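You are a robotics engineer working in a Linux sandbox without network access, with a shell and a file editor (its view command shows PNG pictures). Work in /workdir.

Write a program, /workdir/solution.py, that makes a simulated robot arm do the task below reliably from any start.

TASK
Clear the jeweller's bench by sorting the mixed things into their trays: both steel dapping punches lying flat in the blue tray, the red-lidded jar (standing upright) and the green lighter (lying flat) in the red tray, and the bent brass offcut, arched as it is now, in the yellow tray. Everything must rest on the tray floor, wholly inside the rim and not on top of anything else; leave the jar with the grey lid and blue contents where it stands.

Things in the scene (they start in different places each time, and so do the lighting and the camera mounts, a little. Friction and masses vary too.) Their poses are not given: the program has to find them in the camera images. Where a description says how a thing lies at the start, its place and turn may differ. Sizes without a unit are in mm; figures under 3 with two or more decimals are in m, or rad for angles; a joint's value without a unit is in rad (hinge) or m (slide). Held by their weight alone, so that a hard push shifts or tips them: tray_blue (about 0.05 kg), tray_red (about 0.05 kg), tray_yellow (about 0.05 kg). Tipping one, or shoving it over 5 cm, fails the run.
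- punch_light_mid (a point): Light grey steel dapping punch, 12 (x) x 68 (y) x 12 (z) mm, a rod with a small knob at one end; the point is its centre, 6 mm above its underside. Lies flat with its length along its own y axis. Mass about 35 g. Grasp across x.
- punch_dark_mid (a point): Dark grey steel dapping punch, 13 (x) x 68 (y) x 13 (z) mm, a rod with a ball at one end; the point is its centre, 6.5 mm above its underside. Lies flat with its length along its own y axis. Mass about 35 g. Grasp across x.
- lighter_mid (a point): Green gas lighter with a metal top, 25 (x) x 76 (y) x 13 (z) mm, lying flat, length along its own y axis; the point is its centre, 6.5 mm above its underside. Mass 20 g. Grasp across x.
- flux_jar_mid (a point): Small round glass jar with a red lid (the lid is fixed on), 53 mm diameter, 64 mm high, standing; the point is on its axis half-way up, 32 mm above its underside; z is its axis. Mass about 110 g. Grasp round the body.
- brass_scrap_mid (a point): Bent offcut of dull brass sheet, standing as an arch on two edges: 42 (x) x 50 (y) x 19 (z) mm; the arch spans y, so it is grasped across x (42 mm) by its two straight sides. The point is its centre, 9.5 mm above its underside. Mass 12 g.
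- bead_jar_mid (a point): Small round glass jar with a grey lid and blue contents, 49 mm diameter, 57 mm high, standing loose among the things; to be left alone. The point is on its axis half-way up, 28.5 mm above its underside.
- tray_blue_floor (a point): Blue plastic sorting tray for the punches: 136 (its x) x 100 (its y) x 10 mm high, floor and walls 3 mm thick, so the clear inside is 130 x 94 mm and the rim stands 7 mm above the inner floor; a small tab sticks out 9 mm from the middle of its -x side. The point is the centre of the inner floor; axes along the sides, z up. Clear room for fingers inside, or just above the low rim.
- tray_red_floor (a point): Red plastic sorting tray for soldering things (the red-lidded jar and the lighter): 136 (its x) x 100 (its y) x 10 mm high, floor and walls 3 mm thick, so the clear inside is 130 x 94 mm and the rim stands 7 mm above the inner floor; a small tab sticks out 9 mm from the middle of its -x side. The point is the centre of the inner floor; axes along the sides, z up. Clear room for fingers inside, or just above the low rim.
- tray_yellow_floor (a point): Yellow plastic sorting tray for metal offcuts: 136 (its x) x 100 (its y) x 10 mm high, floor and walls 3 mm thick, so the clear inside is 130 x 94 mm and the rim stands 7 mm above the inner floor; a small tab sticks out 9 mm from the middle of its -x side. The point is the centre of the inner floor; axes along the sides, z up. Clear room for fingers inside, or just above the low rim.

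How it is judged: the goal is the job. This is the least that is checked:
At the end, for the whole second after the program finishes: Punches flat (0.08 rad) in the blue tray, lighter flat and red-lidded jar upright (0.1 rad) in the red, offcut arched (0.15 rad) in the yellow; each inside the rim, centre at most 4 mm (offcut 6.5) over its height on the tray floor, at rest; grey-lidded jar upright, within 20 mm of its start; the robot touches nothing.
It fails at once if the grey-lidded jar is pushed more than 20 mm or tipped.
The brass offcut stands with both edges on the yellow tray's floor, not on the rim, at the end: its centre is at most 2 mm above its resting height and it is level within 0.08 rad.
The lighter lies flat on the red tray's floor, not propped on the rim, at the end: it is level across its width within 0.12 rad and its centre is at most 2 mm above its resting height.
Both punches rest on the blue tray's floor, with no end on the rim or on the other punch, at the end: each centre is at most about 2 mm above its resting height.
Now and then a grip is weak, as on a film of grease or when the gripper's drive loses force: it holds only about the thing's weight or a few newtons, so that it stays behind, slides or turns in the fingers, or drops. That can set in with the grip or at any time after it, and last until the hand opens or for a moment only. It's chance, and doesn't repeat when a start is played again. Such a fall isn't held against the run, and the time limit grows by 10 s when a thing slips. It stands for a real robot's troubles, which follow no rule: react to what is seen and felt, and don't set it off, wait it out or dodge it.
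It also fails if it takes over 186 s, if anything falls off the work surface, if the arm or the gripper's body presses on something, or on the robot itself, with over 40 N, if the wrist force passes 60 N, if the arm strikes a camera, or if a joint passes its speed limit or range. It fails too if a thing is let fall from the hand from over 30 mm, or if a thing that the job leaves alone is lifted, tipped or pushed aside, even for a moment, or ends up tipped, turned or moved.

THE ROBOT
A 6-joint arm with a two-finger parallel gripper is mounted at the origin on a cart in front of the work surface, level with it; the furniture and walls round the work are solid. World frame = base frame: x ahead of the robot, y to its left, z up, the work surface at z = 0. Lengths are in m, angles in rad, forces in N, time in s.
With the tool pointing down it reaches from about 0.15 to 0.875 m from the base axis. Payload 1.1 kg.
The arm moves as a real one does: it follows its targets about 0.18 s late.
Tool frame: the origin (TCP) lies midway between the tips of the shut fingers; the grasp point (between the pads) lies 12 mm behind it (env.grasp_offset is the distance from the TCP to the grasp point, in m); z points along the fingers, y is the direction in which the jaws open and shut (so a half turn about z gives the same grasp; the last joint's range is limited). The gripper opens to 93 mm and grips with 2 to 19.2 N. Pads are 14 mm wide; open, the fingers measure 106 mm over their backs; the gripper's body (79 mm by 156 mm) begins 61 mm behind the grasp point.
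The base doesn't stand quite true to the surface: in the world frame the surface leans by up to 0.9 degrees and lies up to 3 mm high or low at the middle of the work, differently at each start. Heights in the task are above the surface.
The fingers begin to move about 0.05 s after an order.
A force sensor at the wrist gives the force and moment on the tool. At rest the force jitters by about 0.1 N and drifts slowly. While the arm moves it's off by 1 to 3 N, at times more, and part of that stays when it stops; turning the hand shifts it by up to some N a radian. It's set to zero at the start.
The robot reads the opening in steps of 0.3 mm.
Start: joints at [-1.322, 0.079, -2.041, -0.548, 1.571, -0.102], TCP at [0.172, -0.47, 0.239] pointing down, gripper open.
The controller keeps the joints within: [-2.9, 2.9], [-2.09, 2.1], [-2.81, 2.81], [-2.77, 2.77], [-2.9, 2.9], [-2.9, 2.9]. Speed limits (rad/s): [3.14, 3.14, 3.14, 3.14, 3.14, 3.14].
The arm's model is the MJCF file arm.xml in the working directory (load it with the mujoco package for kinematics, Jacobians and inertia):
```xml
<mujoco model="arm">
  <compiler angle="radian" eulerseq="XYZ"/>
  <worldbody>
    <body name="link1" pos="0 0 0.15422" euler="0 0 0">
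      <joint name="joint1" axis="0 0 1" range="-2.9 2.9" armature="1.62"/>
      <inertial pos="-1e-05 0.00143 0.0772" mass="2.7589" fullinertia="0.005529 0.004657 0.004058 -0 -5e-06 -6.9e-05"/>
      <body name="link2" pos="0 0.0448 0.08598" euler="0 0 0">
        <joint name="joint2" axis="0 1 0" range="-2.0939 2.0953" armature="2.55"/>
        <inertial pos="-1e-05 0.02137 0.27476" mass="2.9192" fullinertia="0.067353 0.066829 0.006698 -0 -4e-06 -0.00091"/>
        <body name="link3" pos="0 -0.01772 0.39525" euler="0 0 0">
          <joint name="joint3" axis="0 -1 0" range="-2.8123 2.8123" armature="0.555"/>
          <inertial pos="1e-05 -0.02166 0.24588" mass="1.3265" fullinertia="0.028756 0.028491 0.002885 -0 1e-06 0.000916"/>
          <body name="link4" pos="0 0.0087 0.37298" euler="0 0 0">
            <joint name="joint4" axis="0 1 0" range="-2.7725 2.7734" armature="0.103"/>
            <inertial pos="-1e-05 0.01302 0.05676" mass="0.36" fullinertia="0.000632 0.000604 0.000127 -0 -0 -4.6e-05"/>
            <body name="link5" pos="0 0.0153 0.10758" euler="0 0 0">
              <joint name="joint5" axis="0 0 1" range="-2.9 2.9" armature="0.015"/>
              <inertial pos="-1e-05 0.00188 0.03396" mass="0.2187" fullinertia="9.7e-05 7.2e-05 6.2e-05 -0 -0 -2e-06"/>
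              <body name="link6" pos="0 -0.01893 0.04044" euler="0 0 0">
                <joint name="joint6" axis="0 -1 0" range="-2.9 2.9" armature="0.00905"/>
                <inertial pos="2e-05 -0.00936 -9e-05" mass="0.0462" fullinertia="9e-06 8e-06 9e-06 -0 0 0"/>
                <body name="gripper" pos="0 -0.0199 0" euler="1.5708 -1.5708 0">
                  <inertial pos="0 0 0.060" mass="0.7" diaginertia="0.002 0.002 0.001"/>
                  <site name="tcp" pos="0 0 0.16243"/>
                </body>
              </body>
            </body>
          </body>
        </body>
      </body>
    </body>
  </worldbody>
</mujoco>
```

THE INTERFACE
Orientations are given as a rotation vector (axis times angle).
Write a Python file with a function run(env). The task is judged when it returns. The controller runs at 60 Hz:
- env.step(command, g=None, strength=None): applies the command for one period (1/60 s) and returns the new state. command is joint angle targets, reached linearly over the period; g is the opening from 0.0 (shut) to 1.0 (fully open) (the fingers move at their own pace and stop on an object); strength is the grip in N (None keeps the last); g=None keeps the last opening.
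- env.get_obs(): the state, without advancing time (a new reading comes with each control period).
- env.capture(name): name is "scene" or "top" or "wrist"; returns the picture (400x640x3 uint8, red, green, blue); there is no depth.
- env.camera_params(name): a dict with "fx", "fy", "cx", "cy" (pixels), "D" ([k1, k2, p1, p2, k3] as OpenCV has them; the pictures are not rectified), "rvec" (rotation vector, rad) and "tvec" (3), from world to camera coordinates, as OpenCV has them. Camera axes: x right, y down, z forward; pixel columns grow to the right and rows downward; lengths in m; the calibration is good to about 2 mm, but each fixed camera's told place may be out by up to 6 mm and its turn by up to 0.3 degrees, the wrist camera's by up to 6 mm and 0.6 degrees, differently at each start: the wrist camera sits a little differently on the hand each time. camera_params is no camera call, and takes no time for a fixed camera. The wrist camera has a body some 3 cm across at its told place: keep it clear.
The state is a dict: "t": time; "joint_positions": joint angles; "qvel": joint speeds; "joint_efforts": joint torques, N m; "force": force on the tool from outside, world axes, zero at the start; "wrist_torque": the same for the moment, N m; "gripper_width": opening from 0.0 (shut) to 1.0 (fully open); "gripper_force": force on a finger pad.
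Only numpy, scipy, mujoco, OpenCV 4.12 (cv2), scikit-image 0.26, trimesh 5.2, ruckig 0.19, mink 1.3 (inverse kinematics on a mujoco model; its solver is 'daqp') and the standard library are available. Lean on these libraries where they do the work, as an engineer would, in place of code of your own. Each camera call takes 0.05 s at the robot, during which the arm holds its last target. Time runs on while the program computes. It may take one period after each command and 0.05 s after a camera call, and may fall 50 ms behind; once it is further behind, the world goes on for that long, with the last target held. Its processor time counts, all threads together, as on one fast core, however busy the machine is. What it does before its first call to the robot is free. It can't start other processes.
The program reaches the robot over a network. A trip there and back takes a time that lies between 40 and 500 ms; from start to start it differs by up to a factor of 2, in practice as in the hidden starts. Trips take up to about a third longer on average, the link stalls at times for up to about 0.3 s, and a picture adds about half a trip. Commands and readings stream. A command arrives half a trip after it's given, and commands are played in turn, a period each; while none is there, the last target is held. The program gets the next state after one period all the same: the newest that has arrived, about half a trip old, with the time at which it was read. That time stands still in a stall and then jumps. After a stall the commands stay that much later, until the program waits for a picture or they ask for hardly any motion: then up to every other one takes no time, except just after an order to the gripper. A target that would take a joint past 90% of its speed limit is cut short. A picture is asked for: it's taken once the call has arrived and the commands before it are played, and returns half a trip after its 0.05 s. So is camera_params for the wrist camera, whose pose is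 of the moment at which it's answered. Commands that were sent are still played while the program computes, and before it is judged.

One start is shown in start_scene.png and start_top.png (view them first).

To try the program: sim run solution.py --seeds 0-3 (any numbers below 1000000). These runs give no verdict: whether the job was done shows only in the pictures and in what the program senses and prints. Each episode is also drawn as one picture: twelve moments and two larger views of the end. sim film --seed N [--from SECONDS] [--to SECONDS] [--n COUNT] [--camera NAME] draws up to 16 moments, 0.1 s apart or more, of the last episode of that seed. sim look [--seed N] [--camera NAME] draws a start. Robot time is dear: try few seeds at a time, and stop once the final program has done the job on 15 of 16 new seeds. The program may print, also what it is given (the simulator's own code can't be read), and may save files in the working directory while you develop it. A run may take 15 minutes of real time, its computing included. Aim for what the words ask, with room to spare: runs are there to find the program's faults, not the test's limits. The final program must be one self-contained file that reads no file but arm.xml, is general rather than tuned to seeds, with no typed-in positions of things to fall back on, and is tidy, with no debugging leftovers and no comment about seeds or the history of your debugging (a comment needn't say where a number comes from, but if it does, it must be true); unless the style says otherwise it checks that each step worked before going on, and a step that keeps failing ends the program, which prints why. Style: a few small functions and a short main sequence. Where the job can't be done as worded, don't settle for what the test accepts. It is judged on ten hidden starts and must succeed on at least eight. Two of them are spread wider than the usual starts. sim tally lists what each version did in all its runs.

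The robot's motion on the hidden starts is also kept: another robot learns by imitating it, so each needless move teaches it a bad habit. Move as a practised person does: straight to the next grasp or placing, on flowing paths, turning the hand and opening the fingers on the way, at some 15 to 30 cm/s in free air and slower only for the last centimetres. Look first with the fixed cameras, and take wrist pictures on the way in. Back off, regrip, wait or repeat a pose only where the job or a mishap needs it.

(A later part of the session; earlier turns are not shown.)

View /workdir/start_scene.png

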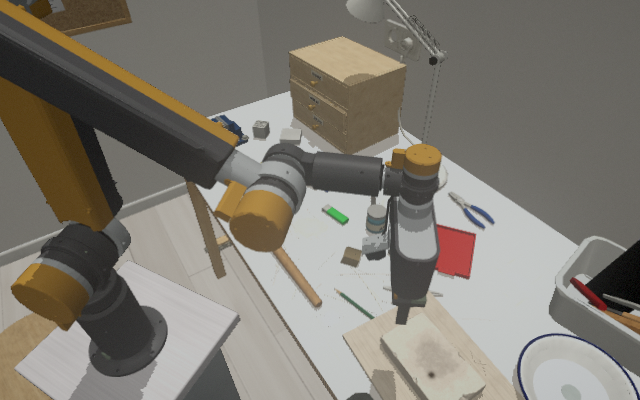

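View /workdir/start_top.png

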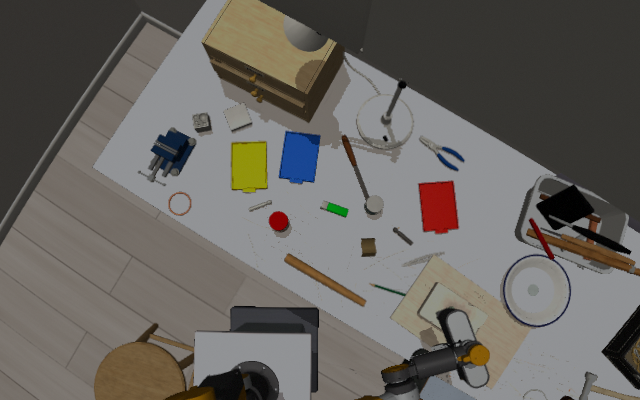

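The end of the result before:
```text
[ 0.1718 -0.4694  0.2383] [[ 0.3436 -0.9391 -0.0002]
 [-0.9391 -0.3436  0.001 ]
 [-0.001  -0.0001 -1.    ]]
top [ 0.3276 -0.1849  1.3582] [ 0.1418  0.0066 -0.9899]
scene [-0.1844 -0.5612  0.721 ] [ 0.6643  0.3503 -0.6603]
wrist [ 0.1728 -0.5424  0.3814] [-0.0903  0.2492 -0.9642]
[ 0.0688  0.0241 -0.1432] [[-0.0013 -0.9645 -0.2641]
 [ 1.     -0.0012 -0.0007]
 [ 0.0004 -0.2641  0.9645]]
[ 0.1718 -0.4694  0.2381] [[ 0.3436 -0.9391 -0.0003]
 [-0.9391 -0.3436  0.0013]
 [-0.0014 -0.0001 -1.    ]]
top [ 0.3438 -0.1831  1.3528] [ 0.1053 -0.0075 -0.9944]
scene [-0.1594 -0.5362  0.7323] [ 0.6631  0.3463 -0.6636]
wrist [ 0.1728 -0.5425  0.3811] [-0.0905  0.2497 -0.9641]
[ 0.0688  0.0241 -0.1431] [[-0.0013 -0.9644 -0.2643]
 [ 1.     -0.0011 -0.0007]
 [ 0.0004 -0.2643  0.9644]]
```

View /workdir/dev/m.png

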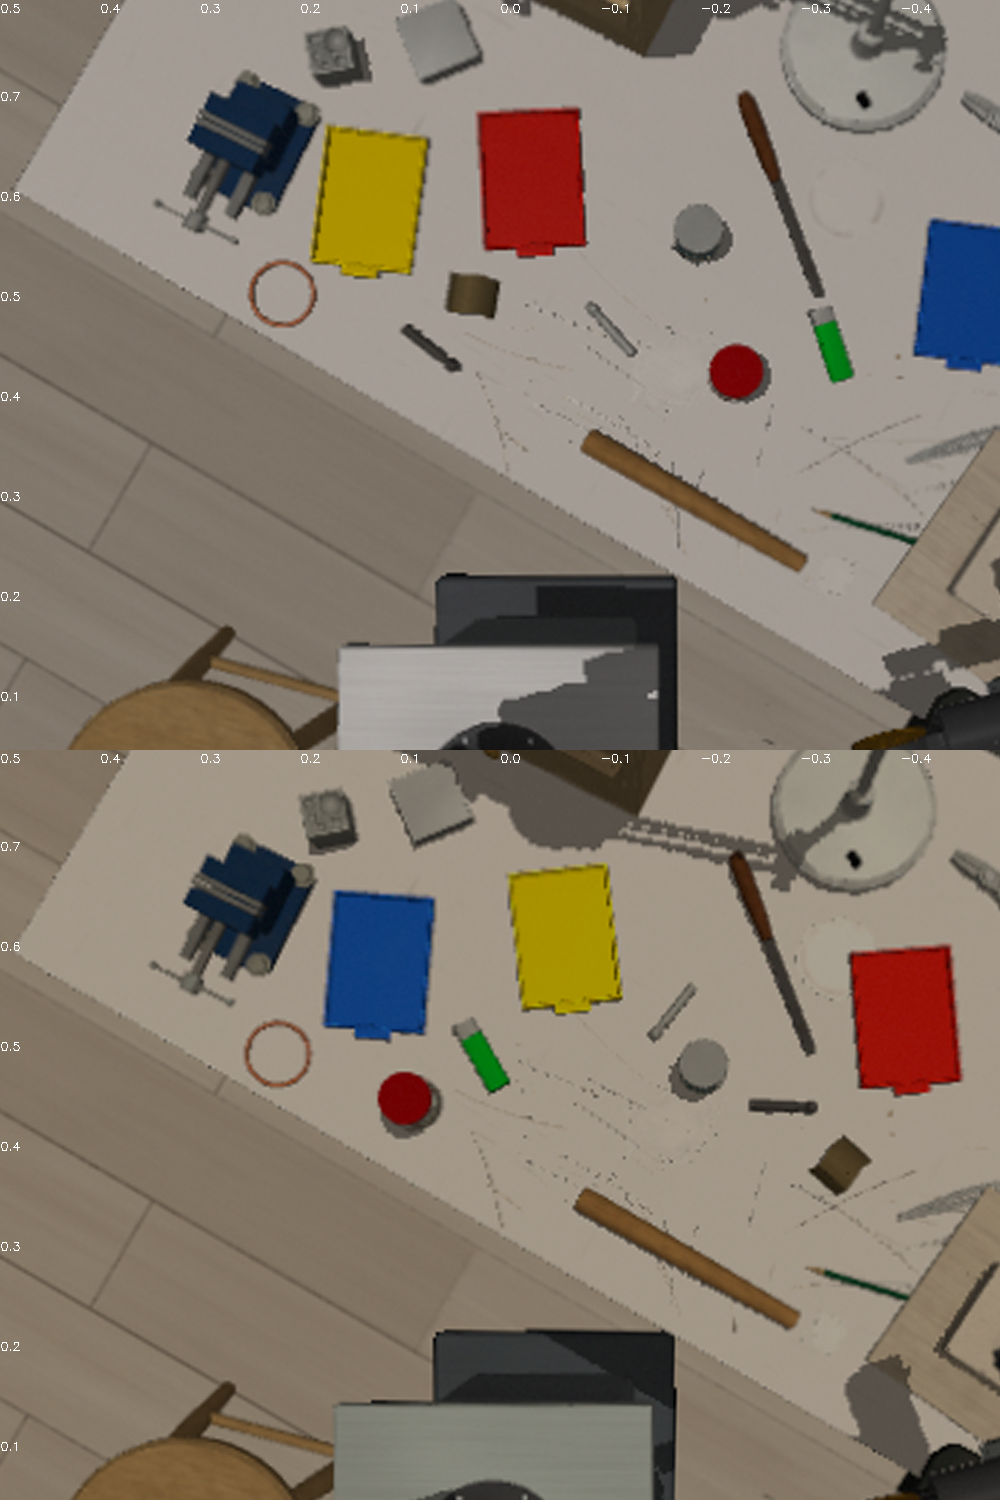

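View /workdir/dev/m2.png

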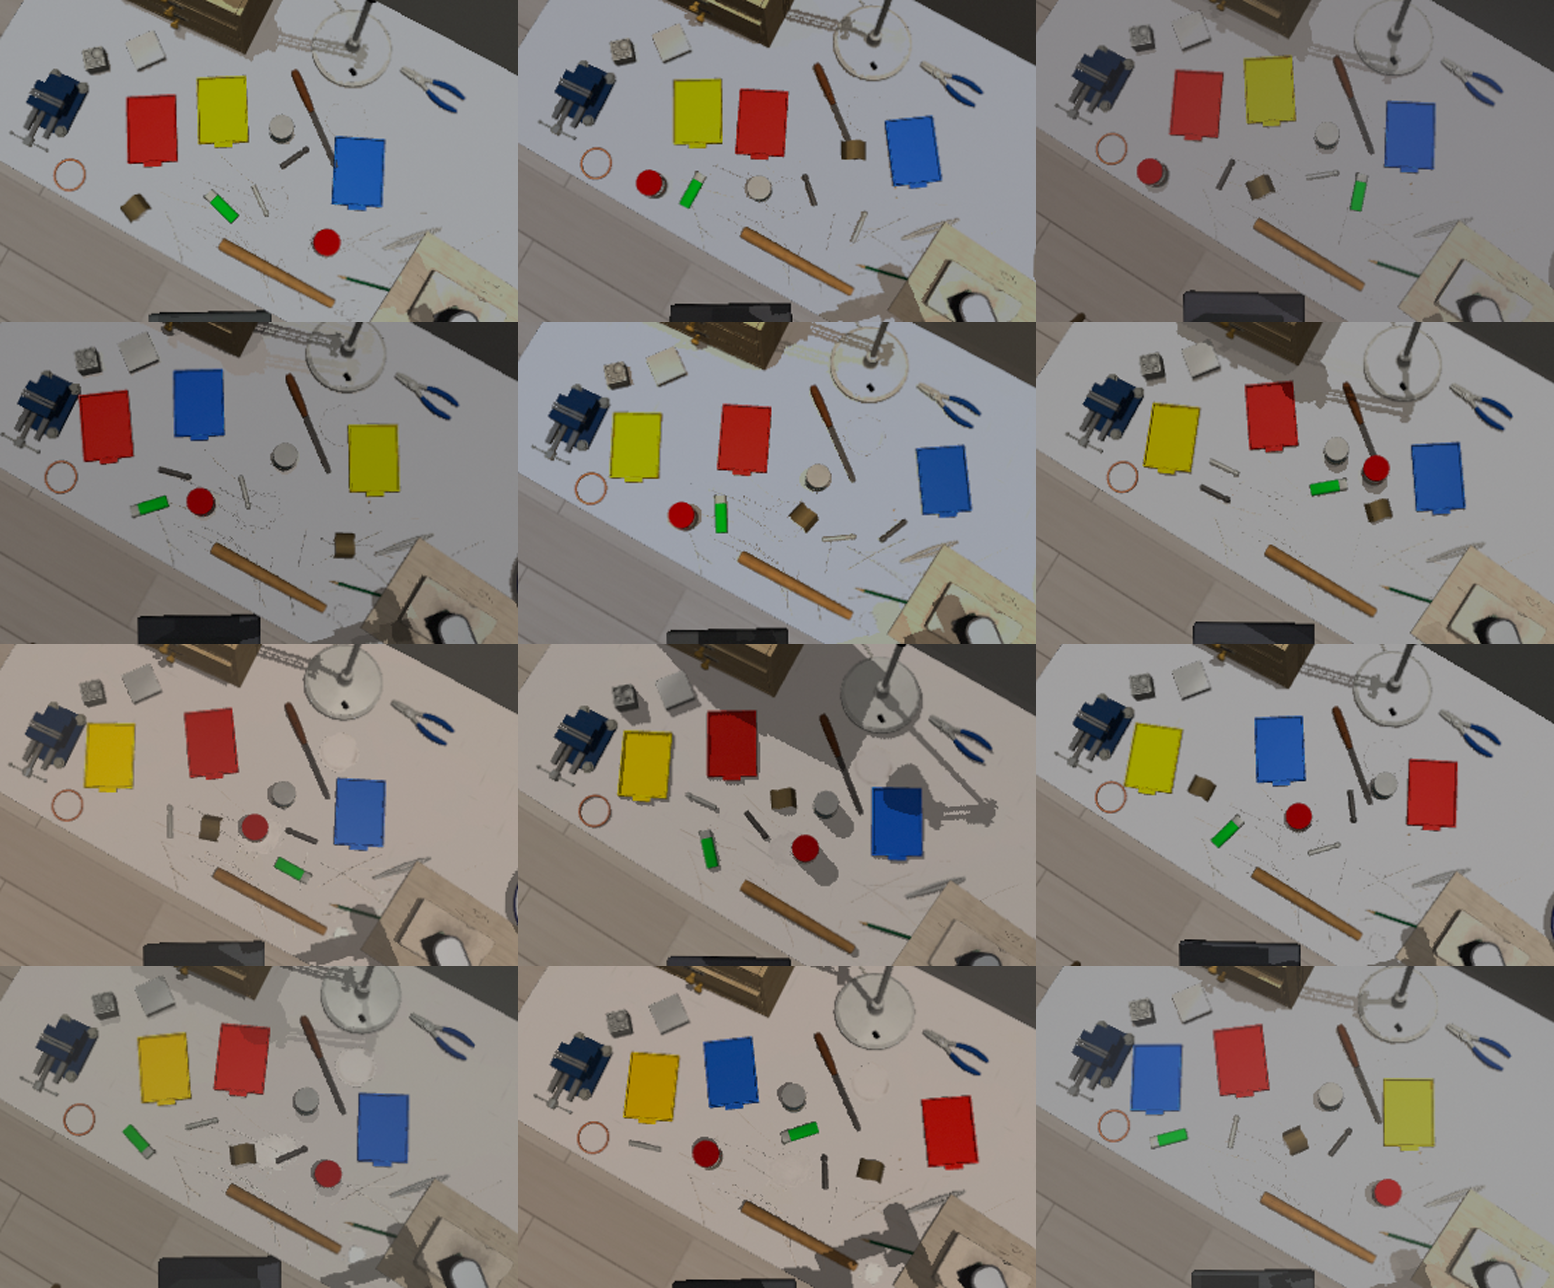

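```bash
cd /workdir; cat > dev/probe2.py <<'E'
import numpy as np, cv2, pickle, time, mujoco
from scipy.spatial.transform import Rotation as Rot
m=mujoco.MjModel.from_xml_path('arm.xml');D=mujoco.MjData(m)
def fk(q):
    D.qpos[:]=q;mujoco.mj_kinematics(m,D);mujoco.mj_comPos(m,D);return D.site_xpos[0].copy(),D.site_xmat[0].reshape(3,3).copy()
def ik(p,q):
    c,s=np.cos(p[3]),np.sin(p[3]);Rt=np.array([[c,s,0],[s,-c,0],[0,0,-1]]);J=np.zeros((6,6))
    for _ in range(3):
        x,R=fk(q);mujoco.mj_jacSite(m,D,J[:3],J[3:],0)
        q=q+np.linalg.solve(J,np.r_[p[:3]-x,Rot.from_matrix(Rt@R.T).as_rotvec()])
    return q
def run(env):
    o=env.get_obs();q=o['joint_positions'];x,R=fk(q);pose=np.r_[x,np.arctan2(R[1,0],R[0,0])]
    log=[];pics=[]
    def step(p,g=None):
        nonlocal q,pose
        q=ik(p,q);pose=np.array(p);o=env.step(q,g);log.append((q,pose,g,o));return o
    def go(p,v=.25,g=None):
        n=int(60*max(np.linalg.norm(np.array(p[:3])-pose[:3])/v,abs(p[3]-pose[3])/1.5))+2
        P=np.linspace(pose,p,n);w=np.hanning(26);w/=w.sum()
        P=np.pad(P,((25,25),(0,0)),'edge')
        for r in np.stack([np.convolve(c,w,'valid') for c in P.T],1): step(r,g)
    def hold(t,g=None):
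        for _ in range(int(t*60)):step(pose,g)
    def pic(n,par=False):
        im=env.capture(n);o=env.get_obs();pics.append(dict(name=n,im=im,obs=o,i=len(log),par=env.camera_params(n) if par or n!='wrist' else None))
    pic('top');pic('wrist',True)
    go([.44,-.27,.12,-1.57]);hold(.15);pic('wrist');hold(.6);pic('wrist',True);pic('scene')
    go([.48,-.1,.10,-.7],g=.4);hold(.5);pic('wrist');pic('scene')
    go([.48,.07,.10,.6],g=.7);hold(.5);pic('wrist');pic('scene')
    go([.60,.0,.10,1.57],g=0.);hold(.5);pic('wrist');pic('scene')
    go([.40,-.12,.10,0]);go([.40,-.12,.012,0]);hold(.5);pic('wrist');pic('scene')
    f0=log[-1][3]['force']
    for k in range(500):
        o=step(pose-[0,0,.004/60,0])
        if o['force'][2]-f0[2]>8:break
    hold(.5);pic('wrist')
    go([.40,-.12,.05,0]);hold(.8,1.);hold(.8,0.)
    pickle.dump((log,pics),open('dev/p2.pkl','wb'))
E
sim run dev/probe2.py --seeds 0; cat > dev/a2.py <<'E'
import sys;sys.path.insert(0,'dev')
from probe2 import *
np.set_printoptions(precision=4,suppress=True,linewidth=200)
log,pics=pickle.load(open('dev/p2.pkl','rb'))
for i,(q,p,g,o) in enumerate(log):
    if i%8==0: print(i,round(o['t'],3),p,(fk(o['joint_positions'])[0]-p[:3])*1000,o['force'].round(1),round(o['gripper_width'],3),round(o['gripper_force'],1))
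for p in pics: print(p['name'],p['i'],p['obs']['t'],fk(p['obs']['joint_positions'])[0])
W=[p['im'][...,::-1] for p in pics if p['name']=='wrist'];S=[p['im'][...,::-1] for p in pics if p['name']=='scene']
cv2.imwrite('dev/m.png',np.vstack([np.hstack(W[k:k+2]) for k in range(0,8,2)]))
cv2.imwrite('dev/m2.png',np.vstack([np.hstack(S[k:k+2]) for k in (1,3)]))
E
python dev/a2.py
```

View /workdir/dev/m.png

View /workdir/dev/m2.png

```text
seed 0: ran (22.15 s)
  peaks (forces smoothed over 0.04 s; joint_speed as a share of its limit): {'wrist_N': 28.89, 'joint_speed': 0.53}
seed 0 drawn, picture: /workdir/pics/film_3_0.png
1 run
0 0.758 [ 0.1718 -0.4694  0.2383 -1.22  ] [0.0015 0.0009 0.1243] [-0.   0.   0.1] 0.999 0.0
8 0.892 [ 0.173  -0.4685  0.2378 -1.2215] [-1.1603 -0.8621  0.6355] [ 0.1 -0.1  0.1] 0.999 0.0
16 1.025 [ 0.1845 -0.4599  0.2327 -1.2366] [-12.7154  -9.452    5.732 ] [ 0.3  0.  -0.2] 0.999 0.0
24 1.158 [ 0.2077 -0.4427  0.2225 -1.2668] [-35.5728 -26.8536  16.147 ] [-0.2 -0.3 -0.1] 0.999 0.0
32 1.292 [ 0.2326 -0.4242  0.2115 -1.2994] [-54.6166 -41.384   24.8784] [-1.3 -0.8  0.2] 0.999 0.0
40 1.425 [ 0.2576 -0.4056  0.2005 -1.3319] [-62.9809 -47.6659  28.3957] [-0.2 -0.4 -1.1] 0.999 0.0
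48 1.558 [ 0.2825 -0.3871  0.1895 -1.3645] [-65.0098 -49.5409  30.5565] [-0.9  0.5  0.2] 0.999 0.0
56 1.692 [ 0.3075 -0.3685  0.1785 -1.397 ] [-65.3434 -50.0385  31.1907] [-0.1 -0.4 -0.6] 0.999 0.0
64 1.825 [ 0.3324 -0.35    0.1674 -1.4296] [-65.3769 -50.1771  31.2514] [0.  0.2 0.2] 0.999 0.0
72 1.958 [ 0.3574 -0.3314  0.1564 -1.4622] [-65.3442 -50.2483  31.2908] [ 0.8 -0.9 -0.2] 0.999 0.0
80 2.092 [ 0.3823 -0.3129  0.1454 -1.4947] [-65.3011 -50.2942  31.3294] [ 0.1  0.1 -0.3] 0.999 0.0
88 2.225 [ 0.4073 -0.2943  0.1344 -1.5273] [-65.2562 -50.3169  31.3629] [-0.5 -0.4  0.5] 0.999 0.0
96 2.358 [ 0.4296 -0.2778  0.1246 -1.5564] [-63.3681 -47.4917  29.2199] [-0.5  0.4 -0.5] 0.999 0.0
104 2.492 [ 0.4393 -0.2705  0.1203 -1.5691] [-48.1978 -36.2341  22.5714] [-0.7 -0.1 -0.6] 0.999 0.0
112 2.625 [ 0.44 -0.27  0.12 -1.57] [-25.1716 -18.9224  12.2855] [ 0.6 -0.3 -0.3] 0.999 0.0
120 2.758 [ 0.44 -0.27  0.12 -1.57] [-8.8263 -6.024   4.514 ] [ 1.3  1.1 -1. ] 0.999 0.0
128 3.217 [ 0.44 -0.27  0.12 -1.57] [-0.2774 -0.3497  0.3563] [ 0.5 -0.2 -0. ] 0.999 0.0
136 3.35 [ 0.44 -0.27  0.12 -1.57] [-0.1469 -0.1978  0.167 ] [ 0.3 -0.1  0.1] 0.999 0.0
144 3.483 [ 0.44 -0.27  0.12 -1.57] [-0.0678 -0.0917  0.0725] [ 0.2 -0.  -0. ] 0.999 0.0
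152 3.617 [ 0.44 -0.27  0.12 -1.57] [-0.0266 -0.0351  0.0304] [ 0.1  0.  -0.1] 0.999 0.0
160 4.575 [ 0.44   -0.27    0.12   -1.5698] [-0.0076 -0.0289  0.0033] [ 0.1  0.  -0.2] 0.999 0.0
168 4.708 [ 0.4411 -0.2653  0.1194 -1.5459] [-1.1087 -4.7105  0.5541] [ 0.1 -0.  -0.1] 0.999 0.0
176 4.842 [ 0.4462 -0.2438  0.1169 -1.436 ] [ -6.162  -26.1846   3.0798] [0.1 0.1 0. ] 0.802 0.0
184 4.975 [ 0.4535 -0.2127  0.1133 -1.2766] [-12.3297 -55.8314   6.8998] [ 0.1 -0.9 -0. ] 0.453 0.0
192 5.108 [ 0.4609 -0.181   0.1095 -1.1148] [-17.0572 -74.9417   8.0497] [-1.  -0.8 -0.9] 0.404 0.0
200 5.242 [ 0.4684 -0.1494  0.1058 -0.9529] [-18.4455 -81.8376   8.7811] [ 0.4 -1.4  0.3] 0.401 0.0
208 5.375 [ 0.4755 -0.1193  0.1023 -0.7986] [-18.2507 -81.9548   8.8801] [-0.2  0.3 -0. ] 0.401 0.0
216 5.508 [ 0.4795 -0.1023  0.1003 -0.7117] [-14.7453 -67.6543   7.5813] [-0.8 -1.   0.5] 0.401 0.0
224 5.642 [ 0.48 -0.1   0.1  -0.7 ] [ -7.6685 -39.1011   5.3749] [-1.3  0.1  0. ] 0.401 0.0
232 5.775 [ 0.48 -0.1   0.1  -0.7 ] [ -2.2545 -14.6573   2.5013] [-0.2 -0.2  0.1] 0.401 0.0
240 5.908 [ 0.48 -0.1   0.1  -0.7 ] [-0.0662 -3.6317  1.0668] [-0.3  0.   0.1] 0.401 0.0
248 6.042 [ 0.48 -0.1   0.1  -0.7 ] [ 0.1673 -1.1196  0.4847] [-0.4  0.1  0. ] 0.401 0.0
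256 6.817 [ 0.48 -0.1   0.1  -0.7 ] [ 0.0052 -0.0136  0.0075] [-0.4  0.2 -0.2] 0.401 0.0
264 6.95 [ 0.48   -0.0988  0.1    -0.6909] [ 0.0034 -1.1976  0.0034] [-0.6  0.3  0. ] 0.401 0.0
272 7.083 [ 0.48   -0.0869  0.1    -0.6   ] [  0.0033 -13.0783   0.0019] [-0.3  0.1 -0.3] 0.469 0.0
280 7.217 [ 0.48   -0.0631  0.1    -0.4179] [ -0.0242 -36.3832  -0.0866] [-0.6  0.2 -0.2] 0.682 0.0
288 7.35 [ 0.48   -0.0375  0.1    -0.2217] [ -0.2636 -55.9588  -1.0222] [ 0.1 -0.5  0.5] 0.698 0.0
296 7.483 [ 0.48   -0.0118  0.1    -0.0255] [ -0.3103 -64.8286  -1.5119] [-0.8  0.2 -0.1] 0.701 0.0
304 7.617 [0.48   0.0139 0.1    0.1708] [ -0.1312 -67.1557  -1.4451] [-0.9 -0.3 -0.6] 0.701 0.0
312 7.75 [0.48   0.0395 0.1    0.3668] [ -0.0522 -67.6333  -1.4017] [-1.9 -0.2  0.4] 0.701 0.0
320 7.883 [0.48   0.0614 0.1    0.534 ] [ -0.031  -63.9667  -1.3837] [-1.   0.3  1. ] 0.701 0.0
328 8.017 [0.48   0.0696 0.1    0.597 ] [ -0.5783 -46.5919  -1.3815] [-1.5 -1.4 -0.4] 0.701 0.0
336 8.15 [0.48 0.07 0.1  0.6 ] [ -0.678  -22.9861  -0.6249] [-2.1 -1.2 -0.2] 0.701 0.0
344 8.283 [0.48 0.07 0.1  0.6 ] [-0.8965 -7.1713 -0.5719] [-0.8 -0.3 -0.3] 0.701 0.0
352 8.417 [0.48 0.07 0.1  0.6 ] [-0.8971 -1.5854 -0.5301] [-1.4 -0.8  0.1] 0.701 0.0
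360 8.55 [0.48 0.07 0.1  0.6 ] [-0.4187 -0.5574 -0.2451] [-1.1 -0.9 -0.2] 0.701 0.0
368 9.333 [0.48   0.07   0.1    0.6002] [-0.0284  0.0111 -0.0036] [-1.2 -0.9 -0.1] 0.701 0.0
376 9.467 [0.4837 0.0679 0.1    0.6296] [-3.6685  2.1411 -0.0015] [-1.2 -1.1 -0. ] 0.701 0.0
384 9.6 [0.5004 0.0581 0.1    0.7647] [-20.3642  11.8926  -0.0002] [-1.1 -1.1  0.1] 0.504 0.0
392 9.733 [0.5246 0.044  0.1    0.9606] [-43.0788  25.8046   0.0529] [-1.5 -0.7 -0.2] 0.103 0.0
400 9.867 [0.5492 0.0296 0.1    1.1596] [-58.0051  35.0813   0.2605] [-2.1 -0.8 -0.3] 0.006 0.0
408 10.0 [0.5738 0.0153 0.1    1.358 ] [-63.1979  38.4319   0.3466] [-1.4  0.2 -0.7] 0.006 0.0
416 10.133 [0.5935 0.0038 0.1    1.5175] [-59.623   36.4023   0.2395] [-0.6 -0.8 -1.7] 0.006 0.0
424 10.267 [0.5998 0.0001 0.1    1.5685] [-41.6624  25.9303   0.1587] [-2.1 -1.6 -0.7] 0.006 0.0
432 10.4 [0.6  0.   0.1  1.57] [-19.5283  12.8655  -0.0134] [-1.  -1.2  0.4] 0.006 0.0
440 10.533 [0.6  0.   0.1  1.57] [-6.1102  4.6347 -0.3923] [-0.1 -2.1  0.3] 0.006 0.0
448 10.667 [0.6  0.   0.1  1.57] [-1.6265  1.889  -0.4271] [-0.2 -1.9  0.5] 0.006 0.0
456 10.8 [0.6  0.   0.1  1.57] [-0.4905  0.9999 -0.0954] [-1.  -1.8  0. ] 0.006 0.0
464 11.583 [ 0.5999 -0.      0.1     1.5694] [0.0741 0.0543 0.0007] [-0.9 -1.6 -0.3] 0.006 0.0
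472 11.717 [ 0.5949 -0.0031  0.1     1.5298] [ 5.114   3.0753 -0.0011] [-1.  -1.5 -0.3] 0.006 0.0
480 11.85 [ 0.576  -0.0144  0.1     1.3816] [24.0005 14.3774  0.0015] [-1.  -1.6 -0.1] 0.006 0.0
488 11.983 [ 0.5508 -0.0295  0.1     1.1837] [47.3234 28.1599 -0.7994] [ 0.1 -1.6  0. ] 0.006 0.0
496 12.117 [ 0.5254 -0.0448  0.1     0.9844] [61.0893 36.6539 -1.46  ] [ 0.1 -1.6  0.1] 0.006 0.0
504 12.25 [ 0.5   -0.06   0.1    0.785] [66.0342 39.2705 -1.249 ] [-0.6 -0.2 -0.2] 0.006 0.0
512 12.383 [ 0.4746 -0.0752  0.1     0.5856] [67.3652 39.7098 -0.9594] [-1.4 -0.6 -0.7] 0.006 0.0
520 12.517 [ 0.4492 -0.0905  0.1     0.3863] [67.7024 39.7294 -0.7937] [-1.4  0.3 -0.3] 0.006 0.0
528 12.65 [ 0.424  -0.1056  0.1     0.1884] [67.5949 39.5722 -0.6867] [-0.9 -0.6  0.4] 0.006 0.0
536 12.783 [ 0.4051 -0.1169  0.1     0.0402] [61.1021 35.6118 -0.5994] [-2.3 -0.6  0.3] 0.006 0.0
544 12.917 [ 0.4001 -0.12    0.1     0.0006] [40.8397 23.402  -0.5189] [-1.1 -1.2 -0.6] 0.006 0.0
552 13.05 [ 0.4  -0.12  0.1   0.  ] [18.4901 10.0537 -0.3733] [-1.3 -1.2  0.3] 0.006 0.0
560 13.183 [ 0.4    -0.12    0.0952  0.    ] [5.7452 2.5702 4.4876] [-1.4 -0.3  0.3] 0.006 0.0
568 13.317 [ 0.4    -0.12    0.0735  0.    ] [ 1.6952  0.4407 26.2332] [-1.1 -0.7  0. ] 0.006 0.0
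576 13.45 [ 0.4    -0.12    0.0422  0.    ] [ 1.2914 -0.0693 56.7272] [-1.4  0.2  1.1] 0.006 0.0
584 13.583 [ 0.4    -0.12    0.0184  0.    ] [ 1.7823 -0.4105 68.8227] [-1.  -0.4  0.6] 0.006 0.0
592 13.717 [ 0.4    -0.12    0.0121  0.    ] [ 1.8979 -0.5191 50.0313] [-1.5  0.4 -0.2] 0.006 0.0
600 13.85 [ 0.4   -0.12   0.012  0.   ] [ 0.9899 -0.1911 22.506 ] [-1.6 -0.2  0. ] 0.006 0.0
608 13.983 [ 0.4   -0.12   0.012  0.   ] [-0.4205  0.3918  5.8534] [-1.4 -0.3  0.4] 0.006 0.0
616 14.117 [ 0.4   -0.12   0.012  0.   ] [-0.4211  0.3556  1.423 ] [-0.9 -0.5  0.1] 0.006 0.0
624 14.25 [ 0.4   -0.12   0.012  0.   ] [-0.1657  0.1839  0.7849] [-1.1 -0.3  0.2] 0.006 0.0
632 15.025 [ 0.4    -0.12    0.0116  0.    ] [0.     0.0047 0.41  ] [-1.2 -0.5  0.1] 0.006 0.0
640 15.158 [ 0.4    -0.12    0.0111  0.    ] [0.0003 0.0048 0.9355] [-1.1 -0.4 -0.1] 0.006 0.0
648 15.292 [ 0.4    -0.12    0.0105  0.    ] [ 0.0289 -0.0078  1.3115] [-1.1 -0.2  0. ] 0.006 0.0
656 15.425 [ 0.4  -0.12  0.01  0.  ] [0.0051 0.0027 1.3762] [-0.9 -0.5  0.1] 0.006 0.0
664 15.558 [ 0.4    -0.12    0.0095  0.    ] [-0.0052  0.0067  1.3813] [-1.2 -0.8  0. ] 0.006 0.0
672 15.692 [ 0.4    -0.12    0.0089  0.    ] [-0.0037  0.0058  1.3884] [-0.9 -0.5 -0.2] 0.006 0.0
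680 15.825 [ 0.4    -0.12    0.0084  0.    ] [-0.0011  0.0046  1.3946] [-1.  -0.3 -0.2] 0.006 0.0
688 15.958 [ 0.4    -0.12    0.0079  0.    ] [0.0009 0.0032 1.399 ] [-1.  -0.1 -0. ] 0.006 0.0
696 16.092 [ 0.4    -0.12    0.0073  0.    ] [0.003  0.0031 1.4009] [-1.  -0.1  0.2] 0.006 0.0
704 16.225 [ 0.4    -0.12    0.0068  0.    ] [0.0046 0.0026 1.403 ] [-0.9 -0.2 -0. ] 0.006 0.0
712 16.358 [ 0.4    -0.12    0.0063  0.    ] [0.0046 0.0018 1.4028] [-1.1 -0.3  0.2] 0.006 0.0
720 16.492 [ 0.4    -0.12    0.0057  0.    ] [0.0049 0.0021 1.4032] [-1.  -0.3  0. ] 0.006 0.0
728 16.625 [ 0.4    -0.12    0.0052  0.    ] [0.0035 0.0032 1.4024] [-1.  -0.2 -0. ] 0.006 0.0
736 16.758 [ 0.4    -0.12    0.0047  0.    ] [0.0046 0.0021 1.403 ] [-1.2  0.  -0. ] 0.006 0.0
744 16.892 [ 0.4    -0.12    0.0041  0.    ] [-0.0059 -0.0179  1.4022] [-0.7 -0.5 -0. ] 0.006 0.0
752 17.025 [ 0.4    -0.12    0.0036  0.    ] [-0.0055 -0.0176  1.4015] [-1.1 -0.5  0.2] 0.006 0.0
760 17.158 [ 0.4    -0.12    0.0031  0.    ] [-0.0039 -0.0189  1.4041] [-1.1 -0.3  0.3] 0.006 0.0
768 17.292 [ 0.4    -0.12    0.0025  0.    ] [-0.005  -0.018   1.4024] [-1.1 -0.6  0.1] 0.006 0.0
776 17.425 [ 0.4   -0.12   0.002  0.   ] [-0.0048 -0.0188  1.4025] [-1.1 -0.6 -0.1] 0.006 0.0
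784 17.558 [ 0.4    -0.12    0.0015  0.    ] [ 0.0519 -0.0407  1.5554] [-4.1  0.4  5. ] 0.006 2.7
792 17.692 [ 0.4    -0.12    0.0013  0.    ] [ 0.1085 -0.065   1.6757] [-10.   3.  14.] 0.006 7.1
800 17.825 [ 0.4    -0.12    0.0013  0.    ] [ 0.1296 -0.0742  1.6274] [-12.8   4.2  20.4] 0.006 10.3
808 17.958 [ 0.4    -0.12    0.0013  0.    ] [ 0.1421 -0.0799  1.6029] [-14.4   4.9  23.8] 0.006 12.0
816 18.092 [ 0.4    -0.12    0.0013  0.    ] [ 0.1453 -0.0811  1.5987] [-14.9   5.   24.6] 0.006 12.3
824 18.55 [ 0.4    -0.12    0.0018  0.    ] [ 0.1452 -0.0815  1.0964] [-14.8   5.2  24.7] 0.006 12.4
832 18.683 [ 0.4    -0.12    0.0122  0.    ] [ 0.1454 -0.0804 -9.3276] [-14.9   5.2  24.7] 0.006 12.4
840 18.817 [ 0.4    -0.12    0.0364  0.    ] [  0.1442  -0.0804 -33.5684] [-14.9   5.2  24.7] 0.006 12.4
848 18.95 [ 0.4    -0.12    0.0491  0.    ] [ -0.658    0.265  -43.9768] [-1.   0.  -1.3] 0.006 0.0
856 19.083 [ 0.4  -0.12  0.05  0.  ] [  0.3172  -0.1614 -28.5657] [-1.6 -0.3 -1. ] 0.006 0.0
864 19.217 [ 0.4  -0.12  0.05  0.  ] [ 1.6074 -0.7234 -9.8456] [-1.4 -0.1  1.3] 0.006 0.0
872 19.35 [ 0.4  -0.12  0.05  0.  ] [ 1.1517 -0.5255 -2.3666] [-1.2 -0.6 -0.5] 0.074 0.0
880 19.483 [ 0.4  -0.12  0.05  0.  ] [ 0.1959 -0.1065 -1.1164] [-1.1 -0.2 -0.3] 0.453 0.0
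888 19.617 [ 0.4  -0.12  0.05  0.  ] [-0.0678  0.0091 -0.7058] [-0.7 -0.1  0.1] 0.873 0.0
896 19.75 [ 0.4  -0.12  0.05  0.  ] [-0.071   0.0103 -0.3846] [-1.  -0.2  0. ] 0.992 0.0
904 19.883 [ 0.4  -0.12  0.05  0.  ] [-0.0387 -0.0042 -0.1796] [-1.  -0.1  0.1] 0.999 0.0
912 20.017 [ 0.4  -0.12  0.05  0.  ] [-0.0201 -0.0115 -0.0768] [-0.9 -0.1  0. ] 0.999 0.0
920 20.15 [ 0.4  -0.12  0.05  0.  ] [-0.0111 -0.0159 -0.0307] [-0.7 -0.3  0.2] 0.931 0.0
928 20.283 [ 0.4  -0.12  0.05  0.  ] [-0.0085 -0.0172 -0.0119] [-1.  -0.3  0.1] 0.55 0.0
936 20.417 [ 0.4  -0.12  0.05  0.  ] [-0.0074 -0.0175 -0.0046] [-0.9 -0.2  0.2] 0.129 0.0
944 20.55 [ 0.4  -0.12  0.05  0.  ] [-0.0064 -0.0175 -0.0006] [-1.  -0.2 -0. ] 0.006 0.0
top 0 0.2333 [ 0.1718 -0.4694  0.2384]
wrist 0 0.5583 [ 0.1718 -0.4694  0.2384]
wrist 121 3.0833 [ 0.4395 -0.2705  0.1207]
wrist 157 4.0083 [ 0.44 -0.27  0.12]
scene 157 4.5083 [ 0.44 -0.27  0.12]
wrist 256 6.4833 [ 0.48   -0.1002  0.1   ]
scene 256 6.8 [ 0.48 -0.1   0.1 ]
wrist 365 8.9417 [0.48   0.0699 0.1   ]
scene 365 9.2667 [0.48 0.07 0.1 ]
wrist 460 11.175 [0.6    0.0001 0.1   ]
scene 460 11.5 [0.6 0.  0.1]
wrist 627 14.6 [ 0.4    -0.12    0.0122]
scene 627 14.925 [ 0.4   -0.12   0.012]
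wrist 818 18.4333 [ 0.4001 -0.1201  0.0029]
```

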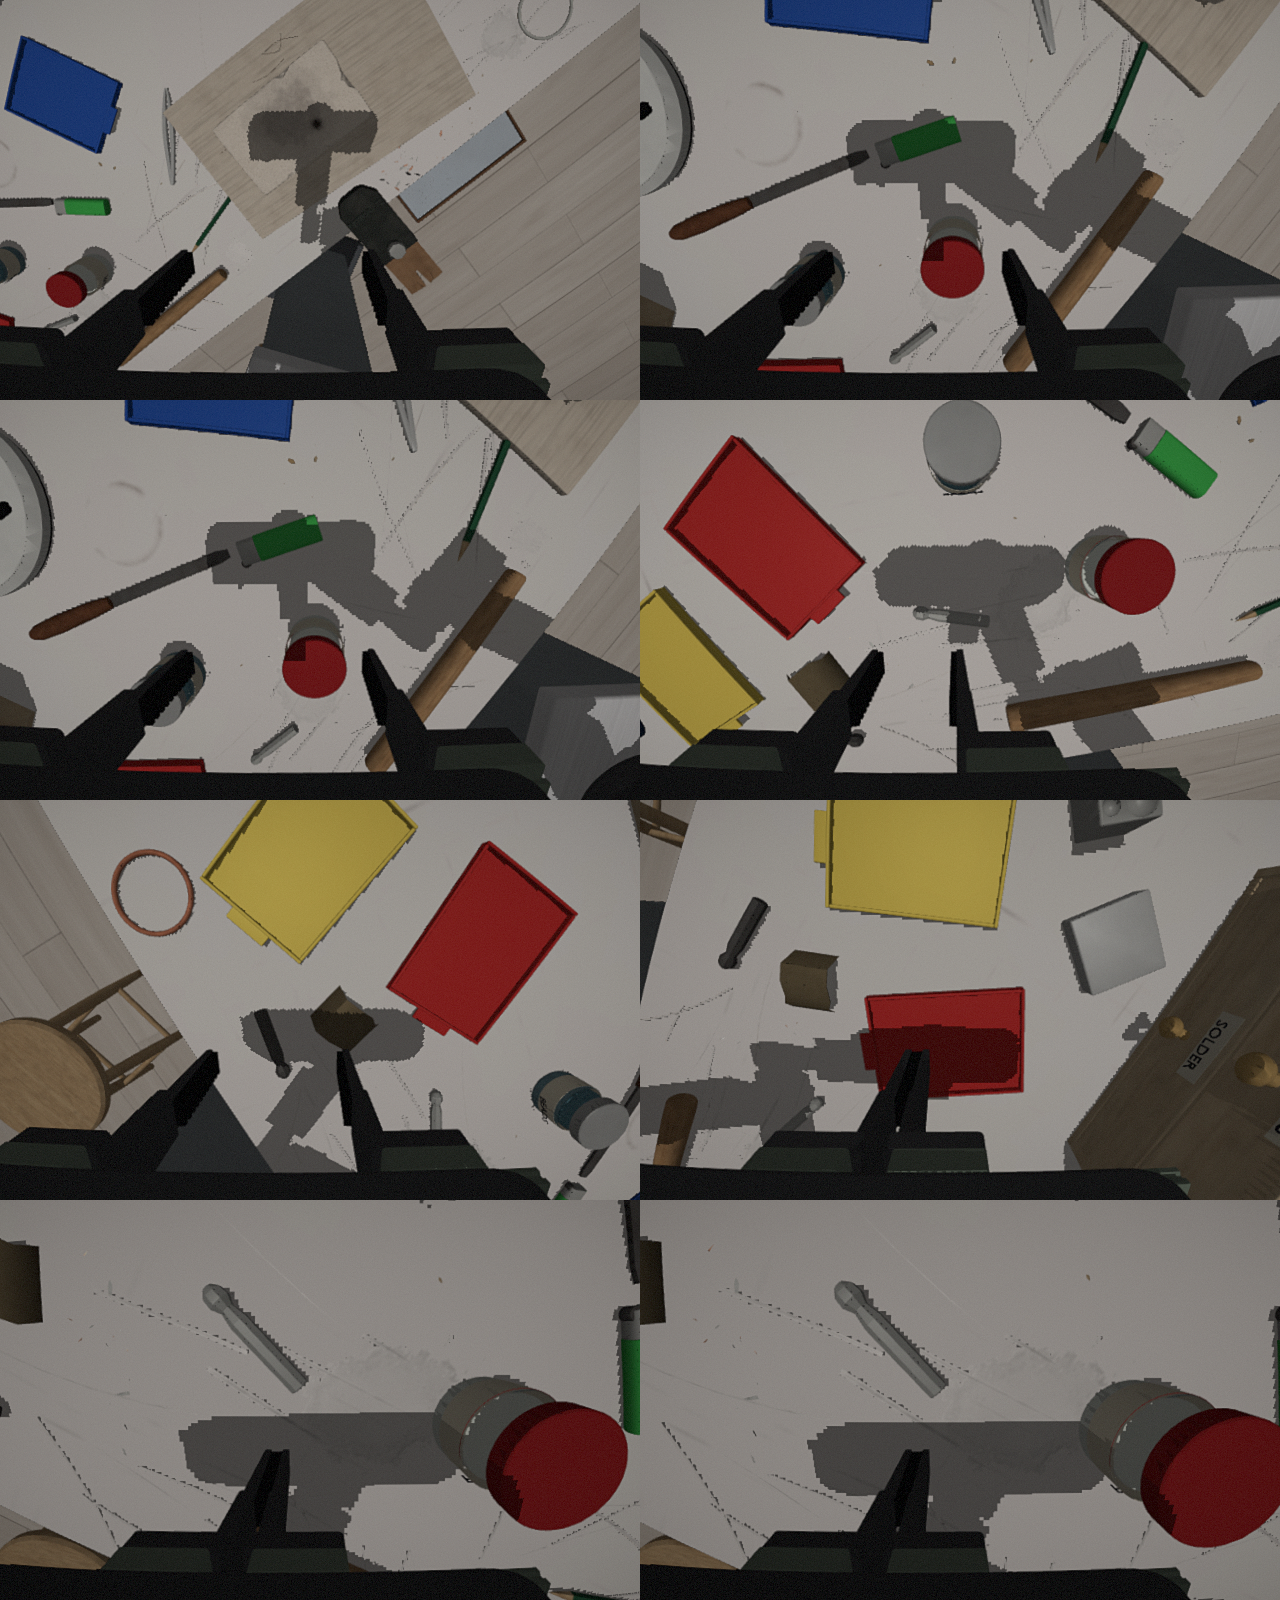

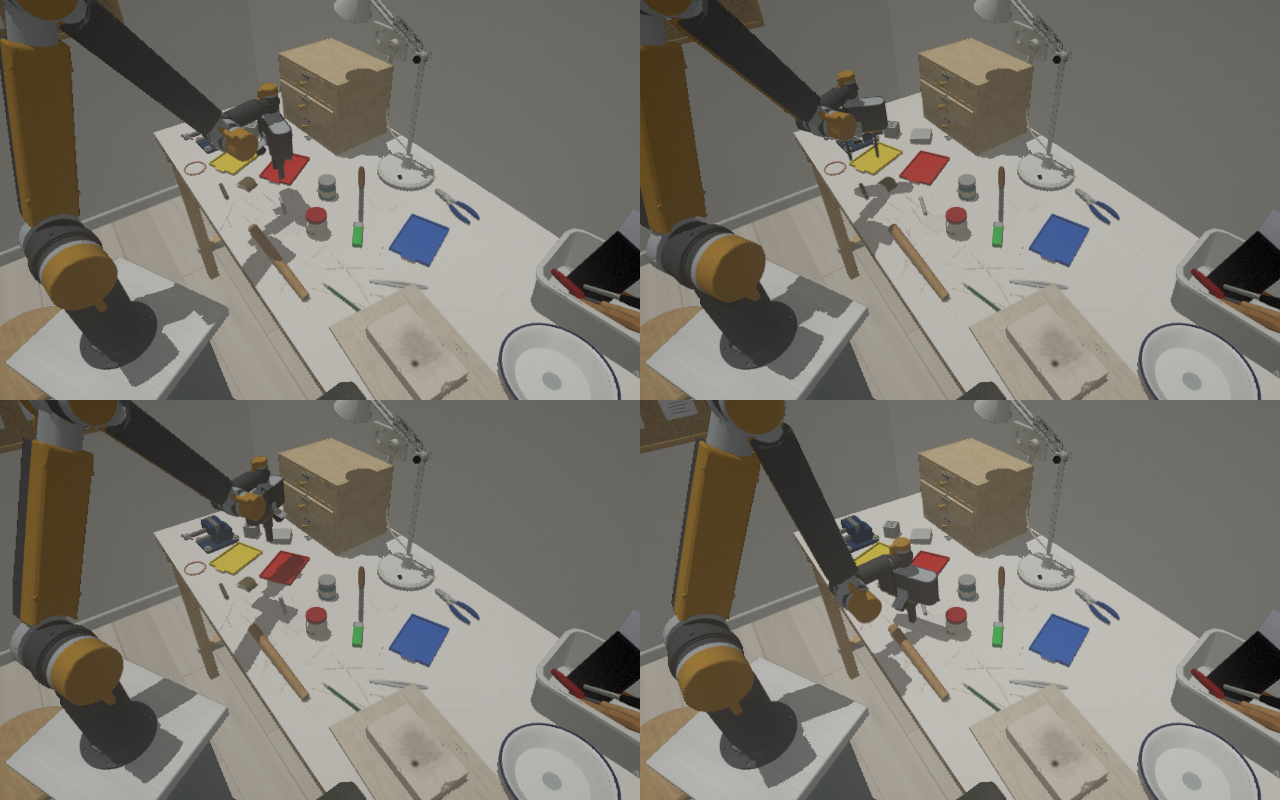

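```bash
cd /workdir; mkdir -p dev/looks; time (for s in $(seq 0 119); do f=$(sim look --seed $s --camera top | awk '{print $2}'); mv $f dev/looks/$s.png; done); ls dev/looks | wc -l
python - <<'E'
import cv2,numpy as np,pickle
log,pics=pickle.load(open('dev/p2.pkl','rb'))
W=[p['im'][...,::-1] for p in pics if p['name']=='wrist']
a=cv2.resize(np.clip(W[0][230:400,100:460]*2.5,0,255).astype('u1'),None,fx=4,fy=4,interpolation=cv2.INTER_NEAREST)
b=cv2.resize(W[5][120:290,40:400],None,fx=4,fy=4,interpolation=cv2.INTER_NEAREST)
cv2.imwrite('dev/m.png',np.vstack([a,b]))
E
```

View /workdir/dev/m.png

```text
120

real	11m35.247s
user	0m8.491s
sys	0m3.539s
```

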